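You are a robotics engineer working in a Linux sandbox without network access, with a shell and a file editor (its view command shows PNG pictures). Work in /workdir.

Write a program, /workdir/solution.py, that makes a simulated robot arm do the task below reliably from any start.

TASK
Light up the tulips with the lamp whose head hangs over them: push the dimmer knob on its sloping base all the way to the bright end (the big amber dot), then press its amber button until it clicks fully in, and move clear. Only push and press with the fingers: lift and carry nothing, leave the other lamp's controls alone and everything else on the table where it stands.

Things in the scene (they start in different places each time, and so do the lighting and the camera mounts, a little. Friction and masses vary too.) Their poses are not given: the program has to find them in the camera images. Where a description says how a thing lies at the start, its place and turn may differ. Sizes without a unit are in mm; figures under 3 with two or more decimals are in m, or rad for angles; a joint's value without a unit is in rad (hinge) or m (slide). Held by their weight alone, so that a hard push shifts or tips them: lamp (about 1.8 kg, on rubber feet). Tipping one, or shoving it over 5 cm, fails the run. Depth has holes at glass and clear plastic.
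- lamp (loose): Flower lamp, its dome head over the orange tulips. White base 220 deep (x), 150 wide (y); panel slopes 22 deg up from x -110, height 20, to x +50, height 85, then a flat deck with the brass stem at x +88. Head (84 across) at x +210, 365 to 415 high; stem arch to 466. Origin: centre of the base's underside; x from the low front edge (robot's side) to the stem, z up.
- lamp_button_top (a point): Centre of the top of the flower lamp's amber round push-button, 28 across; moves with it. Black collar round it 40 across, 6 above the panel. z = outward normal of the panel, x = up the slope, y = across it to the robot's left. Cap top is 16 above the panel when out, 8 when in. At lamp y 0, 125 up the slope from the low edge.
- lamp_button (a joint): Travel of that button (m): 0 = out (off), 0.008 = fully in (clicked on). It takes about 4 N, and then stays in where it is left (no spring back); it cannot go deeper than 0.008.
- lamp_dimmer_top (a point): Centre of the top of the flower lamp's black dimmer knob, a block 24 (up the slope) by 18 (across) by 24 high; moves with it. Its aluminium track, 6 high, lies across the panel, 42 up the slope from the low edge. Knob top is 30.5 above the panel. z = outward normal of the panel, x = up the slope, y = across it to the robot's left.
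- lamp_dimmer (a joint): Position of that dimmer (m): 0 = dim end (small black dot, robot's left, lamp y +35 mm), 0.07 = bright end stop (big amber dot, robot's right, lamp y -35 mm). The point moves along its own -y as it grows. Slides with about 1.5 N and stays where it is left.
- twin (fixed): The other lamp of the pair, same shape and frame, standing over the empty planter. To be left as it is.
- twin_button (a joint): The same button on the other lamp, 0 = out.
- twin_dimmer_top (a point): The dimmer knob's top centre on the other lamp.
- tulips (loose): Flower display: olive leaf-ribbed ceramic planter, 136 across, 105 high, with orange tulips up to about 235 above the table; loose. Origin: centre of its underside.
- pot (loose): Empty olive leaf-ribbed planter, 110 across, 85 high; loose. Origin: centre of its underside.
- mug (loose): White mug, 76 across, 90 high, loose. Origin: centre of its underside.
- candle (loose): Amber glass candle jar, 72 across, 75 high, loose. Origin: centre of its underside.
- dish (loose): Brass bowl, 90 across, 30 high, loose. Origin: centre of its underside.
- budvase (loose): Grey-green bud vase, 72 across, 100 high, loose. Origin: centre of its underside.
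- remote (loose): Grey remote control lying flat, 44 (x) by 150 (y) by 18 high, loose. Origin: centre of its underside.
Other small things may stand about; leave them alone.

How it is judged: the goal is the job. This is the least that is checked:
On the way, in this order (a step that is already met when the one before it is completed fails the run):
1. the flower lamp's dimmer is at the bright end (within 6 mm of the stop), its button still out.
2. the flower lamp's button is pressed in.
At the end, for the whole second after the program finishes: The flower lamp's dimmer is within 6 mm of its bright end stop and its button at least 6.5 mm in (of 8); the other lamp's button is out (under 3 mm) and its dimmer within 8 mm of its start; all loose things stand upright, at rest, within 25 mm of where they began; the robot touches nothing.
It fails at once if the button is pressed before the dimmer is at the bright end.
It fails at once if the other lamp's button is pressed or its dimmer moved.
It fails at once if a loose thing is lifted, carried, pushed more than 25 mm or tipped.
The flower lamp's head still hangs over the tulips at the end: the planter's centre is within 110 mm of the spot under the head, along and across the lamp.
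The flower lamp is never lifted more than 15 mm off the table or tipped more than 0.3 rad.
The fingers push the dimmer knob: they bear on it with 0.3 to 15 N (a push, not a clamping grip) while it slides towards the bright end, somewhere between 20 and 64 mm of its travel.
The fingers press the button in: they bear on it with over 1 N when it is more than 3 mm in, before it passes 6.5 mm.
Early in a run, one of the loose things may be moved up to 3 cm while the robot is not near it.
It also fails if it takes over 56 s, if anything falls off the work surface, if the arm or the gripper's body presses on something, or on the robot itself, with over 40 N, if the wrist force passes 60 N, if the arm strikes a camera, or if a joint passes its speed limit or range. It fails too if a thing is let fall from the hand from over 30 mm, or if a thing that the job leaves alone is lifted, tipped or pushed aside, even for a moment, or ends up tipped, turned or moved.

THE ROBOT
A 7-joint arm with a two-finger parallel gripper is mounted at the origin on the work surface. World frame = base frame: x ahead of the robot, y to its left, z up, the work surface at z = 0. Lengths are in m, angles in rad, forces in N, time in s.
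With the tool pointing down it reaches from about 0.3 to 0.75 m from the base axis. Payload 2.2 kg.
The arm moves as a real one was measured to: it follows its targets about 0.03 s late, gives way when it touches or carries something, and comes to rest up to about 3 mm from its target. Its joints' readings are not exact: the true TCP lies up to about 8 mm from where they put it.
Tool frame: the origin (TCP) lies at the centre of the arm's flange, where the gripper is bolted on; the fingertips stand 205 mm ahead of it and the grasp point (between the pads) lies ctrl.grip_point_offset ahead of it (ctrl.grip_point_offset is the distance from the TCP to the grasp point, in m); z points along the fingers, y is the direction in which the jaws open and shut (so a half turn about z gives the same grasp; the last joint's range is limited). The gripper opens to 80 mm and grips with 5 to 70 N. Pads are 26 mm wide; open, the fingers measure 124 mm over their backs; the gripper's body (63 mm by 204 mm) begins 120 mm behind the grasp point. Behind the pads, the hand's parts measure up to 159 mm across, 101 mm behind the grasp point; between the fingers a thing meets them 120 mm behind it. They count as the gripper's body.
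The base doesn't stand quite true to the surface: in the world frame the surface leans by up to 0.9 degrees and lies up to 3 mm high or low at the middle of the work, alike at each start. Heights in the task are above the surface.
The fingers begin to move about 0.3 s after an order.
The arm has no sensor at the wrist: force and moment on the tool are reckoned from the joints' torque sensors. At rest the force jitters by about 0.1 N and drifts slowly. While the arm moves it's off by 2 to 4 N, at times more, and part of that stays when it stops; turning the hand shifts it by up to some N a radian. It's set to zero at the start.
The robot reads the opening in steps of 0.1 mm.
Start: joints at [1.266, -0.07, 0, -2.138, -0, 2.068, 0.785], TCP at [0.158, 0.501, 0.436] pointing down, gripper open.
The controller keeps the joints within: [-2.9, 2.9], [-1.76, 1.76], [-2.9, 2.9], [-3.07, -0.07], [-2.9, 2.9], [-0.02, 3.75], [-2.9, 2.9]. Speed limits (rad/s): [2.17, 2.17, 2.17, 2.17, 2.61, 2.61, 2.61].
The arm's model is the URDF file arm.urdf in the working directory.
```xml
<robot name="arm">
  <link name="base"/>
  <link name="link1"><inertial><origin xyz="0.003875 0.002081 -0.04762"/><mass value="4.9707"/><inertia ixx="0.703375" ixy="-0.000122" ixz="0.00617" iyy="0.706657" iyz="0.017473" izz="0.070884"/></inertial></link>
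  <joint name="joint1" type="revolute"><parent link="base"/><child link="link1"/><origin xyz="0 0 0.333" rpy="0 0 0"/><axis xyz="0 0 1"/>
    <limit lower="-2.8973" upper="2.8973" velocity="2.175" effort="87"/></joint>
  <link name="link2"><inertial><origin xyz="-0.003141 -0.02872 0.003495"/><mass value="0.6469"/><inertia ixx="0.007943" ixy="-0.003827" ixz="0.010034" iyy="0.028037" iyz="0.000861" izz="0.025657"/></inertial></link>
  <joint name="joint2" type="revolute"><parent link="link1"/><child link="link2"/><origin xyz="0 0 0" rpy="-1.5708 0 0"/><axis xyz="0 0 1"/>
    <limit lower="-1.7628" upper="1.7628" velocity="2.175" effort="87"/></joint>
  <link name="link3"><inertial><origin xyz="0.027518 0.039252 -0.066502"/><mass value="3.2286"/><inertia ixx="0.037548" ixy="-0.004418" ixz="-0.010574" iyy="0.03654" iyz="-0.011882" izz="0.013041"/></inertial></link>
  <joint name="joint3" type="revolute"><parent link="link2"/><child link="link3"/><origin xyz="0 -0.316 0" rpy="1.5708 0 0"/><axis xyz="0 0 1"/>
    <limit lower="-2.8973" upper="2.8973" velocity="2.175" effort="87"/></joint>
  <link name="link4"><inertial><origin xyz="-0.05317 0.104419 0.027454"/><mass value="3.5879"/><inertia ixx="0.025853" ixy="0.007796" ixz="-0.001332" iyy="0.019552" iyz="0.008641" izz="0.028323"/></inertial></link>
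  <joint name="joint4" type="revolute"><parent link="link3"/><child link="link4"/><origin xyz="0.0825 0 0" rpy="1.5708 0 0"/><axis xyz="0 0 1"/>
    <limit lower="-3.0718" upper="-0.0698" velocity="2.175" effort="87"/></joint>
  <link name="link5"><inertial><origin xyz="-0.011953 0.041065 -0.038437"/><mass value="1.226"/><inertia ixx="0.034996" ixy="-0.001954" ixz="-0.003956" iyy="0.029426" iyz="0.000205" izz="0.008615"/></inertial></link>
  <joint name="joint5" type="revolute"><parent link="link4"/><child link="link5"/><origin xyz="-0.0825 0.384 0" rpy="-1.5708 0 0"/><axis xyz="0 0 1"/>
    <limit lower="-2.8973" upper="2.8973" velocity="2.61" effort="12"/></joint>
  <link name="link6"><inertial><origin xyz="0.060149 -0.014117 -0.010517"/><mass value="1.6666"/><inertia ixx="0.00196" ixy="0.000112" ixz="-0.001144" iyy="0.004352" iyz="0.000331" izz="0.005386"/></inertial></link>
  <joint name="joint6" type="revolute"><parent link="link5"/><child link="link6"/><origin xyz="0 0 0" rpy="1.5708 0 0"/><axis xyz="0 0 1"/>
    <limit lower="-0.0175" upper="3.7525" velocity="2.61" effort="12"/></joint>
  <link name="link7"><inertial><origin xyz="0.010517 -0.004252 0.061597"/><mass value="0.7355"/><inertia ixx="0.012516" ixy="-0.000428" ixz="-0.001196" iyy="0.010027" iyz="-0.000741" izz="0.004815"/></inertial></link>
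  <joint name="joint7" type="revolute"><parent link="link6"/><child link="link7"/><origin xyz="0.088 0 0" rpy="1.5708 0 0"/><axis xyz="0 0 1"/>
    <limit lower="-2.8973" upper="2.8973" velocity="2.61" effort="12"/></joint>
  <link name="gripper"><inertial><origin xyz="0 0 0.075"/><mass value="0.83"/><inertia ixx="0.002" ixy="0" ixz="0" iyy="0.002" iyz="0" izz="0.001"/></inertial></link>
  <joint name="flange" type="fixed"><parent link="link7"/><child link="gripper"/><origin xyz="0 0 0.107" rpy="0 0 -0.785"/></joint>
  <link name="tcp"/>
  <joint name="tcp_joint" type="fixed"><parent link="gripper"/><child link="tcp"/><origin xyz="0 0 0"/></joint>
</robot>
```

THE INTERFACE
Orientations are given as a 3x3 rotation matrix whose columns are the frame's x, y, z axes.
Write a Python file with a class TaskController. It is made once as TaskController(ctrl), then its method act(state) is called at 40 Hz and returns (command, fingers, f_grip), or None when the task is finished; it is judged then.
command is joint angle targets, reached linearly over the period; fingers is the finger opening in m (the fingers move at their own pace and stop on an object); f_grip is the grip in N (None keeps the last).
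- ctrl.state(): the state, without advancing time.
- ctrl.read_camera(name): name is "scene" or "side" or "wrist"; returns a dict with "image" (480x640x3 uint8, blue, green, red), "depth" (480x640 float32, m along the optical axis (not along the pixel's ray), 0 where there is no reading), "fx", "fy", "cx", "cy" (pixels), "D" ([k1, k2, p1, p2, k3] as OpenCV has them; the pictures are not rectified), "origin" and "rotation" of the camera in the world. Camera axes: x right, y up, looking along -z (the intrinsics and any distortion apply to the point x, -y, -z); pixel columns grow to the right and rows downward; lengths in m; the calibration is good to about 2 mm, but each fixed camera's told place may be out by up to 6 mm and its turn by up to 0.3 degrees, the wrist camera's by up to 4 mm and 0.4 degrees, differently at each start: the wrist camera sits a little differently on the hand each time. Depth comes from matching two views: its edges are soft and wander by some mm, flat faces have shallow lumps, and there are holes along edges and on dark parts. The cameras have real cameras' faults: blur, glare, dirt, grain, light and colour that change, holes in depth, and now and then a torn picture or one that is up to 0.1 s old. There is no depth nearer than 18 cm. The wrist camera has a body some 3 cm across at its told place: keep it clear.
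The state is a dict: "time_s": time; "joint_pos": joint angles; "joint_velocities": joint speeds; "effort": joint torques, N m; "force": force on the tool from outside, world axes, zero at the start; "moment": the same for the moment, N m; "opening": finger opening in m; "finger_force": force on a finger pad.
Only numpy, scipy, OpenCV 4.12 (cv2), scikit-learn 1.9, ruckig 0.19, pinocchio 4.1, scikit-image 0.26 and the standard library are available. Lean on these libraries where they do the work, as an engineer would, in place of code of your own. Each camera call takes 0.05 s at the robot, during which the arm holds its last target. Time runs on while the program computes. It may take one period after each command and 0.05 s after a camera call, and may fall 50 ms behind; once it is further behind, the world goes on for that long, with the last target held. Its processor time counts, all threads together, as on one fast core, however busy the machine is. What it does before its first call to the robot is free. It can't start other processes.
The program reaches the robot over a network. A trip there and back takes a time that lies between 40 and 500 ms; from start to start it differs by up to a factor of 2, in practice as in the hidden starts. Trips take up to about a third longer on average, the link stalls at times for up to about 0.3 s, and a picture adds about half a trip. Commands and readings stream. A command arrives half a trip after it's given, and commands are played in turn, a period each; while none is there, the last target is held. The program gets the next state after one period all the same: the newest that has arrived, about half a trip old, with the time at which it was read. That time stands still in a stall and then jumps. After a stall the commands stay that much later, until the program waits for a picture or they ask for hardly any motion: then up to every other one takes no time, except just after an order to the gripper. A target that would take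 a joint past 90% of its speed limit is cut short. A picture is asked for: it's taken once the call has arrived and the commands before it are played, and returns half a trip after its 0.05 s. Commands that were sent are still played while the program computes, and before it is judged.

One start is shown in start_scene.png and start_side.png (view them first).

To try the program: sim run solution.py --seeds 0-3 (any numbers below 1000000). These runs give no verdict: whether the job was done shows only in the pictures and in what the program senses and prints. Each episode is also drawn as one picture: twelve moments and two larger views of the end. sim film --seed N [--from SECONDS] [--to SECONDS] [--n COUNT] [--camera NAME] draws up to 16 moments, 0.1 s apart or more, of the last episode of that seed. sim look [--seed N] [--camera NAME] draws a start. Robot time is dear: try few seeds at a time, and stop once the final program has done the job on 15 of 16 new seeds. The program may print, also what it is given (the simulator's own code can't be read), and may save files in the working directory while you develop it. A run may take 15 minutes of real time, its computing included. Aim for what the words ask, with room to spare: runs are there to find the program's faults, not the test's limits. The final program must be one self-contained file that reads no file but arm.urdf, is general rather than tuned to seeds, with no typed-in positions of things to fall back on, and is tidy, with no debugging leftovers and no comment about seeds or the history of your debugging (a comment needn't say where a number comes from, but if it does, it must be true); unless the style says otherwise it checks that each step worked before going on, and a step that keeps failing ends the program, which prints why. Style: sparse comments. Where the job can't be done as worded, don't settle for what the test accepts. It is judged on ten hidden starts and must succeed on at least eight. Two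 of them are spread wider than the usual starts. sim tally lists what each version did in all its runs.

View /workdir/start_scene.png

View /workdir/start_side.png

```bash
cd /workdir; ls -la; sim --help; sim run --help; sim look --help; sim film --help; nproc; python -V
```

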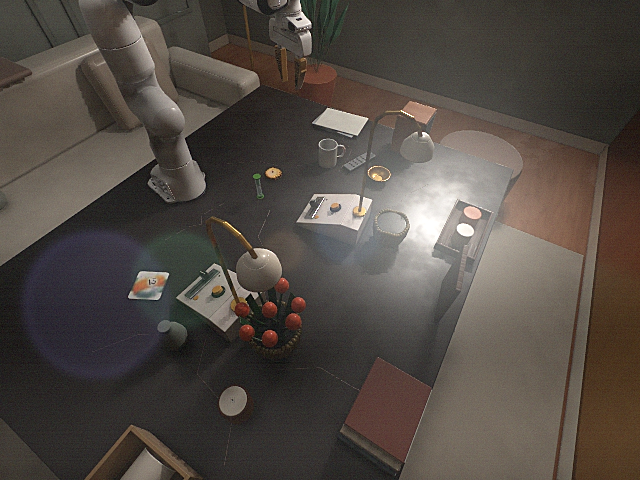

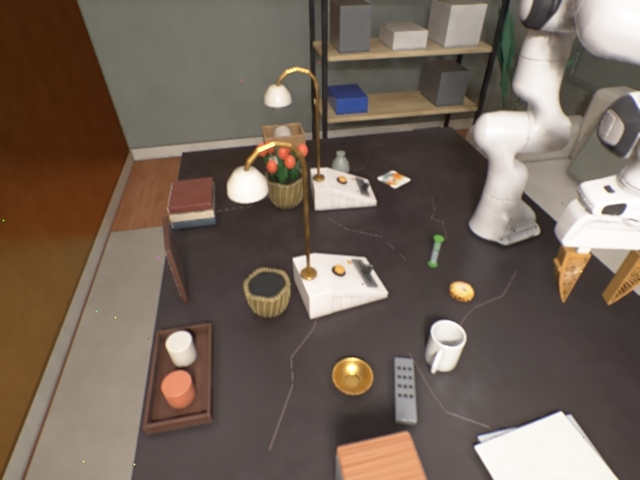

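```text
total 852
drwxr-xr-x  3 agent agent   4096 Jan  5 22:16 .
drwxr-xr-x 23 root  root    4096 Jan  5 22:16 ..
-rw-r--r--  1 agent agent   3563 Jan  1  1970 arm.urdf
drwxr-xr-x  2 agent agent   4096 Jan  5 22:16 pics
-rw-r--r--  1 agent agent 550693 Jan  1  1970 start_scene.png
-rw-r--r--  1 agent agent 301199 Jan  1  1970 start_side.png
usage: sim [-h] {run,look,film,tally} ...

positional arguments:
  {run,look,film,tally}

options:
  -h, --help            show this help message and exit
usage: sim run [-h] [--seeds SEEDS] [--film] program

positional arguments:
  program

options:
  -h, --help     show this help message and exit
  --seeds SEEDS
  --film
usage: sim look [-h] [--seed SEED] [--camera CAMERA]

options:
  -h, --help       show this help message and exit
  --seed SEED
  --camera CAMERA
usage: sim film [-h] [--seed SEED] [--from START] [--to STOP] [--n N]
                [--camera CAMERA]

options:
  -h, --help       show this help message and exit
  --seed SEED
  --from START
  --to STOP
  --n N
  --camera CAMERA
4
Python 3.13.15
```

```bash
cd /workdir; for s in 1 2 3 4 5 6; do sim look --seed $s; done; sim look --seed 1 --camera wrist; ls pics; sim tally
```

```text
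picture: /workdir/pics/look_1.png
picture: /workdir/pics/look_2.png
picture: /workdir/pics/look_3.png
picture: /workdir/pics/look_4.png
picture: /workdir/pics/look_5.png
picture: /workdir/pics/look_6.png
picture: /workdir/pics/look_7.png
look_1.png
look_2.png
look_3.png
look_4.png
look_5.png
look_6.png
look_7.png
no runs yet
```

```bash
cd /workdir; python -c "
import cv2,numpy as np
I=[cv2.imread(f'pics/look_{i}.png') for i in range(1,8)]
print([i.shape for i in I])
I=[cv2.resize(i,(640,480)) for i in I]
cv2.imwrite('m.png',np.vstack([np.hstack(I[:3]),np.hstack(I[3:6])]))"
```

View /workdir/m.png

View /workdir/pics/look_7.png

```text
[(480, 640, 3), (480, 640, 3), (480, 640, 3), (480, 640, 3), (480, 640, 3), (480, 640, 3), (480, 640, 3)]
```

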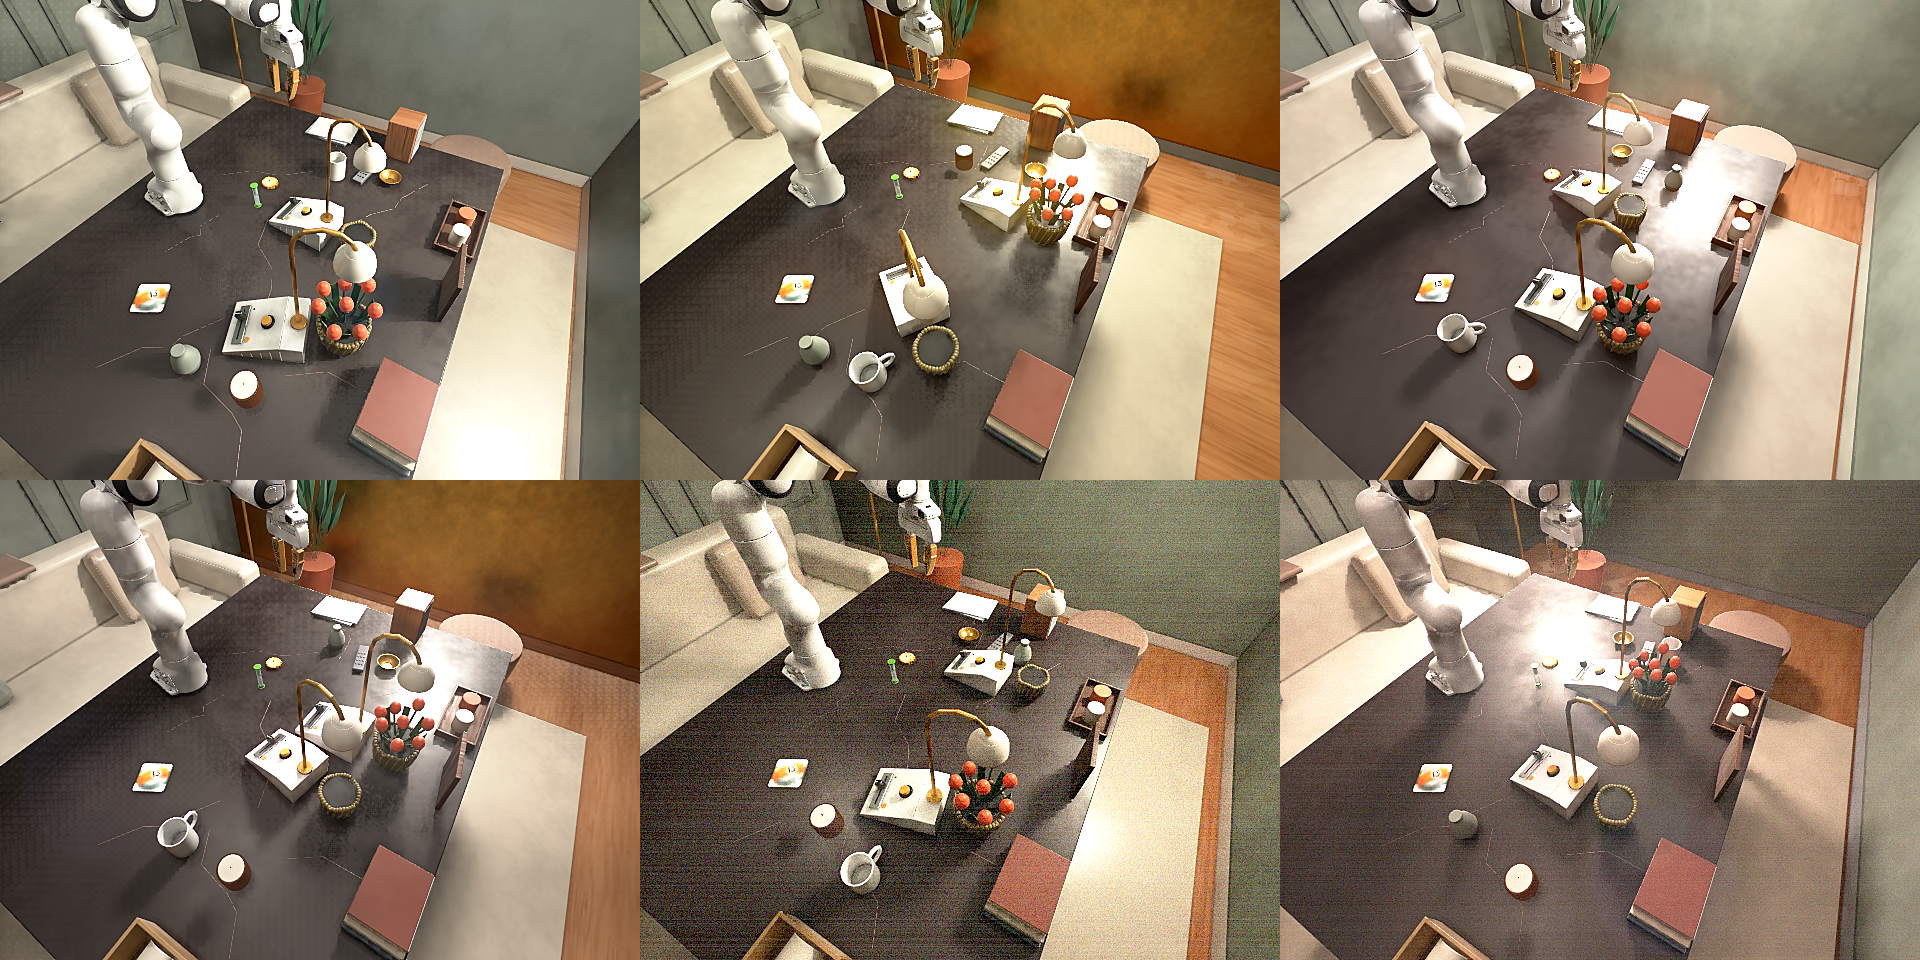

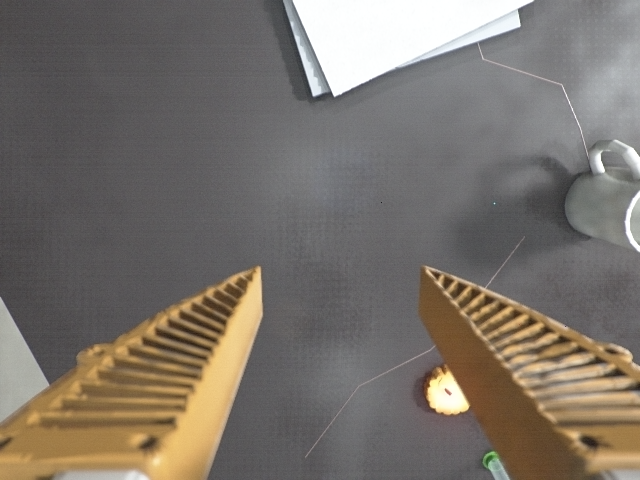

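```bash
cd /workdir; mkdir -p data; cat > cap.py <<'E'
import pickle, time, os, numpy as np
class TaskController:
    def __init__(s, ctrl):
        s.c=ctrl; s.g=s.run()
    def act(s, st):
        s.st=st
        return next(s.g, None)
    def run(s):
        q=np.array(s.st['joint_pos']); d={'state':s.st}
        print(s.st, s.c.grip_point_offset, [a for a in dir(s.c) if a[0]!='_'])
        for n in ['scene','side','wrist']:
            d[n]=s.c.read_camera(n); print(n, s.c.state()['time_s'], {k:np.round(v,4).tolist() for k,v in d[n].items() if k not in('image','depth')})
        for i in range(70):
            yield q,0.0,20
            if i%10==0: print(s.st['time_s'], s.st['opening'])
        d['wrist2']=s.c.read_camera('wrist'); d['side2']=s.c.read_camera('side'); d['scene2']=s.c.read_camera('scene'); d['state2']=s.st
        pickle.dump(d,open(f'data/cap_{time.time():.3f}.pkl','wb'))
E
time sim run cap.py --seeds 1-6; ls data
```

```text
seed 1: ran (3.99 s)
  peaks (forces smoothed over 0.04 s; joint_speed as a share of its limit): {'wrist_N': 0.17, 'joint_speed': 0.01}
  printed:
    {'time_s': 0.0, 'joint_pos': array([ 1.26570113e+00, -7.10046392e-02, -2.11524890e-05, -2.14078876e+00,
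            2.90045935e-05,  2.06802470e+00,  7.84986855e-01]), 'joint_velocities': array([-0.00127015, -0.00037687,  0.00181184,  0.00084594,  0.00081567,
            0.0015858 ,  0.00052584]), 'effort': array([  0.48264138, -27.99702024,   0.5256572 ,  23.72100746,
             0.61107469,   2.73294672,   0.12521966]), 'force': array([0., 0., 0.]), 'moment': array([ 0.00465567, -0.01065195,  0.00315149]), 'finger_force': 0.0, 'opening': 0.080464} 0.1864 ['IKError', 'grip_point_offset', 'read_camera', 'state']
    scene 0.125 {'fx': 330.2667, 'fy': 330.2667, 'cx': 319.5, 'cy': 239.5, 'D': [-0.0033, 0.0014, 0.0, 0.0, 0.0], 'origin': [0.885, -0.5525, 0.8924], 'rotation': [[0.8777, -0.3799, 0.2921], [0.479, 0.682, -0.5526], [0.0108, 0.625, 0.7806]]}
    side 0.2833 {'fx': 390.29, 'fy': 389.74, 'cx': 325.39, 'cy': 240.27, 'D': [-0.0514, 0.0587, -0.0005, 0.0008, -0.0193], 'origin': [0.7488, 0.9199, 0.7796], 'rotation': [[-0.9788, -0.1476, 0.1423], [0.2028, -0.5948, 0.7779], [-0.0302, 0.7902, 0.6121]]}
    wrist 0.4333 {'fx': 389.89, 'fy': 389.47, 'cx': 322.25, 'cy': 238.93, 'D': [-0.055, 0.063, -0.001, 0.0001, -0.0207], 'origin': [0.1664, 0.5712, 0.4159], 'rotation': [[0.9536, 0.2922, 0.0727], [-0.3011, 0.9258, 0.2285], [-0.0005, -0.2398, 0.9708]]}
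    0.45 0.080464
    0.7083 0.080464
    0.9583 0.068908
    1.2083 0.043977
    1.4583 0.019046
    1.7 0.000642
    1.9583 0.000428
seed 2: ran (3.96 s)
  peaks (forces smoothed over 0.04 s; joint_speed as a share of its limit): {'wrist_N': 0.16, 'joint_speed': 0.01}
  printed:
    {'time_s': 0.0, 'joint_pos': array([ 1.26574357e+00, -7.10035598e-02, -8.68931249e-07, -2.14076031e+00,
           -5.30730397e-06,  2.06805000e+00,  7.85007873e-01]), 'joint_velocities': array([ 9.15431596e-04,  2.13476441e-04,  1.10102317e-03, -1.51273897e-03,
            6.33019851e-04,  8.30837180e-04,  6.84706690e-05]), 'effort': array([  0.47294038, -28.05543601,   0.43053978,  23.64455506,
             0.57181885,   2.71282315,   0.05737765]), 'force': array([0., 0., 0.]), 'moment': array([ 0.00117251,  0.00611708, -0.00333159]), 'finger_force': 0.0, 'opening': 0.080464} 0.1864 ['IKError', 'grip_point_offset', 'read_camera', 'state']
    scene 0.1167 {'fx': 330.2667, 'fy': 330.2667, 'cx': 319.5, 'cy': 239.5, 'D': [-0.0033, 0.0014, 0.0, 0.0, 0.0], 'origin': [0.9013, -0.5247, 0.9164], 'rotation': [[0.8712, -0.3914, 0.2965], [0.4909, 0.7071, -0.5089], [-0.0104, 0.5888, 0.8082]]}
    side 0.2667 {'fx': 390.29, 'fy': 389.74, 'cx': 325.39, 'cy': 240.27, 'D': [-0.0514, 0.0587, -0.0005, 0.0008, -0.0193], 'origin': [0.7448, 0.924, 0.8013], 'rotation': [[-0.9873, -0.1054, 0.1191], [0.1588, -0.6094, 0.7768], [-0.0093, 0.7858, 0.6184]]}
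    wrist 0.4167 {'fx': 389.89, 'fy': 389.47, 'cx': 322.25, 'cy': 238.93, 'D': [-0.055, 0.063, -0.001, 0.0001, -0.0207], 'origin': [0.1664, 0.5712, 0.4159], 'rotation': [[0.9536, 0.2922, 0.0727], [-0.3011, 0.9258, 0.2285], [-0.0005, -0.2398, 0.9708]]}
    0.4417 0.080464
    0.6917 0.080464
    0.9417 0.068908
    1.1917 0.043977
    1.4417 0.019046
    1.6917 0.000535
    1.9417 0.000428
seed 3: ran (4.07 s)
  peaks (forces smoothed over 0.04 s; joint_speed as a share of its limit): {'wrist_N': 0.17, 'joint_speed': 0.01}
  printed:
    {'time_s': 0.0, 'joint_pos': array([ 1.26571299e+00, -7.10092343e-02, -3.23682646e-05, -2.14076389e+00,
            7.14505420e-05,  2.06800808e+00,  7.85017818e-01]), 'joint_velocities': array([ 1.43100265e-04,  5.05493315e-04, -7.76645192e-05, -1.16824127e-03,
           -8.38176200e-05, -4.37572053e-04, -1.24480687e-04]), 'effort': array([  0.5375532 , -28.02825885,   0.46376637,  23.58643418,
             0.57016428,   2.74976234,   0.13850193]), 'force': array([0., 0., 0.]), 'moment': array([-0.00309855, -0.00430754, -0.00658698]), 'finger_force': 0.0, 'opening': 0.080464} 0.1864 ['IKError', 'grip_point_offset', 'read_camera', 'state']
    scene 0.125 {'fx': 330.2667, 'fy': 330.2667, 'cx': 319.5, 'cy': 239.5, 'D': [-0.0033, 0.0014, 0.0, 0.0, 0.0], 'origin': [0.9005, -0.5401, 0.9178], 'rotation': [[0.8682, -0.3995, 0.2945], [0.4963, 0.6978, -0.5165], [0.0008, 0.5946, 0.804]]}
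    side 0.2917 {'fx': 390.29, 'fy': 389.74, 'cx': 325.39, 'cy': 240.27, 'D': [-0.0514, 0.0587, -0.0005, 0.0008, -0.0193], 'origin': [0.7289, 0.9292, 0.7656], 'rotation': [[-0.9852, -0.105, 0.1352], [0.1711, -0.5748, 0.8002], [-0.0063, 0.8115, 0.5843]]}
    wrist 0.4667 {'fx': 389.89, 'fy': 389.47, 'cx': 322.25, 'cy': 238.93, 'D': [-0.055, 0.063, -0.001, 0.0001, -0.0207], 'origin': [0.1664, 0.5712, 0.4159], 'rotation': [[0.9536, 0.2922, 0.0727], [-0.3011, 0.9258, 0.2285], [-0.0005, -0.2398, 0.9708]]}
    0.4833 0.080464
    0.7417 0.080464
    0.9833 0.071262
    1.2333 0.046544999999999996
    1.4917 0.020651
    1.7333 0.000856
    1.9833 0.000428
seed 4: ran (4.04 s)
  peaks (forces smoothed over 0.04 s; joint_speed as a share of its limit): {'wrist_N': 0.17, 'joint_speed': 0.01}
  printed:
    {'time_s': 0.0, 'joint_pos': array([ 1.26570856e+00, -7.10033115e-02, -9.77454543e-06, -2.14073860e+00,
            3.55832742e-05,  2.06800593e+00,  7.84949380e-01]), 'joint_velocities': array([-4.34703453e-04, -9.70624200e-04, -4.64945362e-04, -8.51097591e-05,
            4.83654480e-04,  1.66308284e-04, -1.28316975e-04]), 'effort': array([  0.49577927, -28.10694147,   0.44050966,  23.65622619,
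             0.54121293,   2.79660603,   0.04196048]), 'force': array([0., 0., 0.]), 'moment': array([ 0.01223477, -0.00878752,  0.01313874]), 'finger_force': 0.0, 'opening': 0.080464} 0.1864 ['IKError', 'grip_point_offset', 'read_camera', 'state']
    scene 0.1417 {'fx': 330.2667, 'fy': 330.2667, 'cx': 319.5, 'cy': 239.5, 'D': [-0.0033, 0.0014, 0.0, 0.0, 0.0], 'origin': [0.8981, -0.5151, 0.9172], 'rotation': [[0.8591, -0.4026, 0.3161], [0.5118, 0.6814, -0.5233], [-0.0047, 0.6113, 0.7914]]}
    side 0.3083 {'fx': 390.29, 'fy': 389.74, 'cx': 325.39, 'cy': 240.27, 'D': [-0.0514, 0.0587, -0.0005, 0.0008, -0.0193], 'origin': [0.7643, 0.8929, 0.7946], 'rotation': [[-0.9748, -0.1424, 0.1716], [0.2229, -0.5994, 0.7688], [-0.0066, 0.7877, 0.616]]}
    wrist 0.4667 {'fx': 389.89, 'fy': 389.47, 'cx': 322.25, 'cy': 238.93, 'D': [-0.055, 0.063, -0.001, 0.0001, -0.0207], 'origin': [0.1664, 0.5712, 0.4159], 'rotation': [[0.9536, 0.2922, 0.0727], [-0.3011, 0.9258, 0.2285], [-0.0005, -0.2398, 0.9708]]}
    0.4917 0.080464
    0.7417 0.080464
    0.9833 0.07051299999999999
    1.2417 0.044833
    1.4833 0.020651
    1.7333 0.000749
    1.9917 0.000428
seed 5: ran (3.92 s)
  peaks (forces smoothed over 0.04 s; joint_speed as a share of its limit): {'wrist_N': 0.18, 'joint_speed': 0.01}
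  printed:
    {'time_s': 0.0, 'joint_pos': array([ 1.26571536e+00, -7.10367519e-02, -1.79749420e-05, -2.14081198e+00,
            4.15742988e-05,  2.06796630e+00,  7.84939828e-01]), 'joint_velocities': array([-0.00073263, -0.00162514,  0.00066426, -0.00045713,  0.00056837,
           -0.00140342, -0.00098617]), 'effort': array([  0.52232403, -28.12239893,   0.4988382 ,  23.55714032,
             0.52972865,   2.69701786,   0.15218729]), 'force': array([0., 0., 0.]), 'moment': array([-0.00103398,  0.00276763,  0.00443655]), 'finger_force': 0.0, 'opening': 0.080464} 0.1864 ['IKError', 'grip_point_offset', 'read_camera', 'state']
    scene 0.1167 {'fx': 330.2667, 'fy': 330.2667, 'cx': 319.5, 'cy': 239.5, 'D': [-0.0033, 0.0014, 0.0, 0.0, 0.0], 'origin': [0.8883, -0.5431, 0.9166], 'rotation': [[0.8754, -0.3938, 0.2804], [0.4832, 0.6938, -0.5341], [0.0158, 0.603, 0.7976]]}
    side 0.2583 {'fx': 390.29, 'fy': 389.74, 'cx': 325.39, 'cy': 240.27, 'D': [-0.0514, 0.0587, -0.0005, 0.0008, -0.0193], 'origin': [0.7318, 0.9166, 0.7849], 'rotation': [[-0.981, -0.1414, 0.1326], [0.1909, -0.5857, 0.7877], [-0.0337, 0.7981, 0.6016]]}
    wrist 0.3917 {'fx': 389.89, 'fy': 389.47, 'cx': 322.25, 'cy': 238.93, 'D': [-0.055, 0.063, -0.001, 0.0001, -0.0207], 'origin': [0.1664, 0.5712, 0.4159], 'rotation': [[0.9536, 0.2922, 0.0727], [-0.3011, 0.9258, 0.2285], [-0.0005, -0.2398, 0.9708]]}
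    0.425 0.080464
    0.675 0.080464
    0.925 0.068052
    1.175 0.043228
    1.425 0.01819
    1.6667 0.000535
    1.9167 0.000428
seed 6: ran (4.01 s)
  peaks (forces smoothed over 0.04 s; joint_speed as a share of its limit): {'wrist_N': 0.17, 'joint_speed': 0.01}
  printed:
    {'time_s': 0.0, 'joint_pos': array([ 1.26566676e+00, -7.10419319e-02, -1.91140531e-05, -2.14077742e+00,
           -1.57881435e-05,  2.06804455e+00,  7.84994394e-01]), 'joint_velocities': array([ 9.06310548e-05, -1.08645369e-03, -2.57833905e-04,  2.43326156e-05,
            2.17329336e-04,  7.59111676e-05,  1.18034617e-05]), 'effort': array([  0.54975045, -28.00031812,   0.49777837,  23.65666594,
             0.50160704,   2.74544499,   0.08078632]), 'force': array([0., 0., 0.]), 'moment': array([0.00538261, 0.00195879, 0.00249649]), 'finger_force': 0.0, 'opening': 0.080464} 0.1864 ['IKError', 'grip_point_offset', 'read_camera', 'state']
    scene 0.1167 {'fx': 330.2667, 'fy': 330.2667, 'cx': 319.5, 'cy': 239.5, 'D': [-0.0033, 0.0014, 0.0, 0.0, 0.0], 'origin': [0.8836, -0.5366, 0.9231], 'rotation': [[0.8756, -0.3885, 0.2871], [0.483, 0.6945, -0.5333], [0.0078, 0.6056, 0.7957]]}
    side 0.275 {'fx': 390.29, 'fy': 389.74, 'cx': 325.39, 'cy': 240.27, 'D': [-0.0514, 0.0587, -0.0005, 0.0008, -0.0193], 'origin': [0.7494, 0.9061, 0.7786], 'rotation': [[-0.9817, -0.1088, 0.1563], [0.1904, -0.5857, 0.7878], [0.0059, 0.8032, 0.5957]]}
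    wrist 0.425 {'fx': 389.89, 'fy': 389.47, 'cx': 322.25, 'cy': 238.93, 'D': [-0.055, 0.063, -0.001, 0.0001, -0.0207], 'origin': [0.1664, 0.5712, 0.4159], 'rotation': [[0.9536, 0.2922, 0.0727], [-0.3011, 0.9258, 0.2285], [-0.0005, -0.2398, 0.9708]]}
    0.45 0.080464
    0.7 0.080464
    0.95 0.069657
    1.1917 0.045689
    1.4417 0.020651
    1.7 0.000642
    1.95 0.000428
seed 1 drawn, picture: /workdir/pics/film_6_1.png
seed 2 drawn, picture: /workdir/pics/film_6_2.png
seed 3 drawn, picture: /workdir/pics/film_6_3.png
seed 4 drawn, picture: /workdir/pics/film_6_4.png
seed 5 drawn, picture: /workdir/pics/film_6_5.png
seed 6 drawn, picture: /workdir/pics/film_6_6.png
6 run
cap_1799187694.862.pkl
cap_1799187695.187.pkl
cap_1799187695.269.pkl
cap_1799187695.318.pkl
cap_1799187701.978.pkl
cap_1799187702.637.pkl

real	0m20.677s
user	0m0.027s
sys	0m0.011s
```

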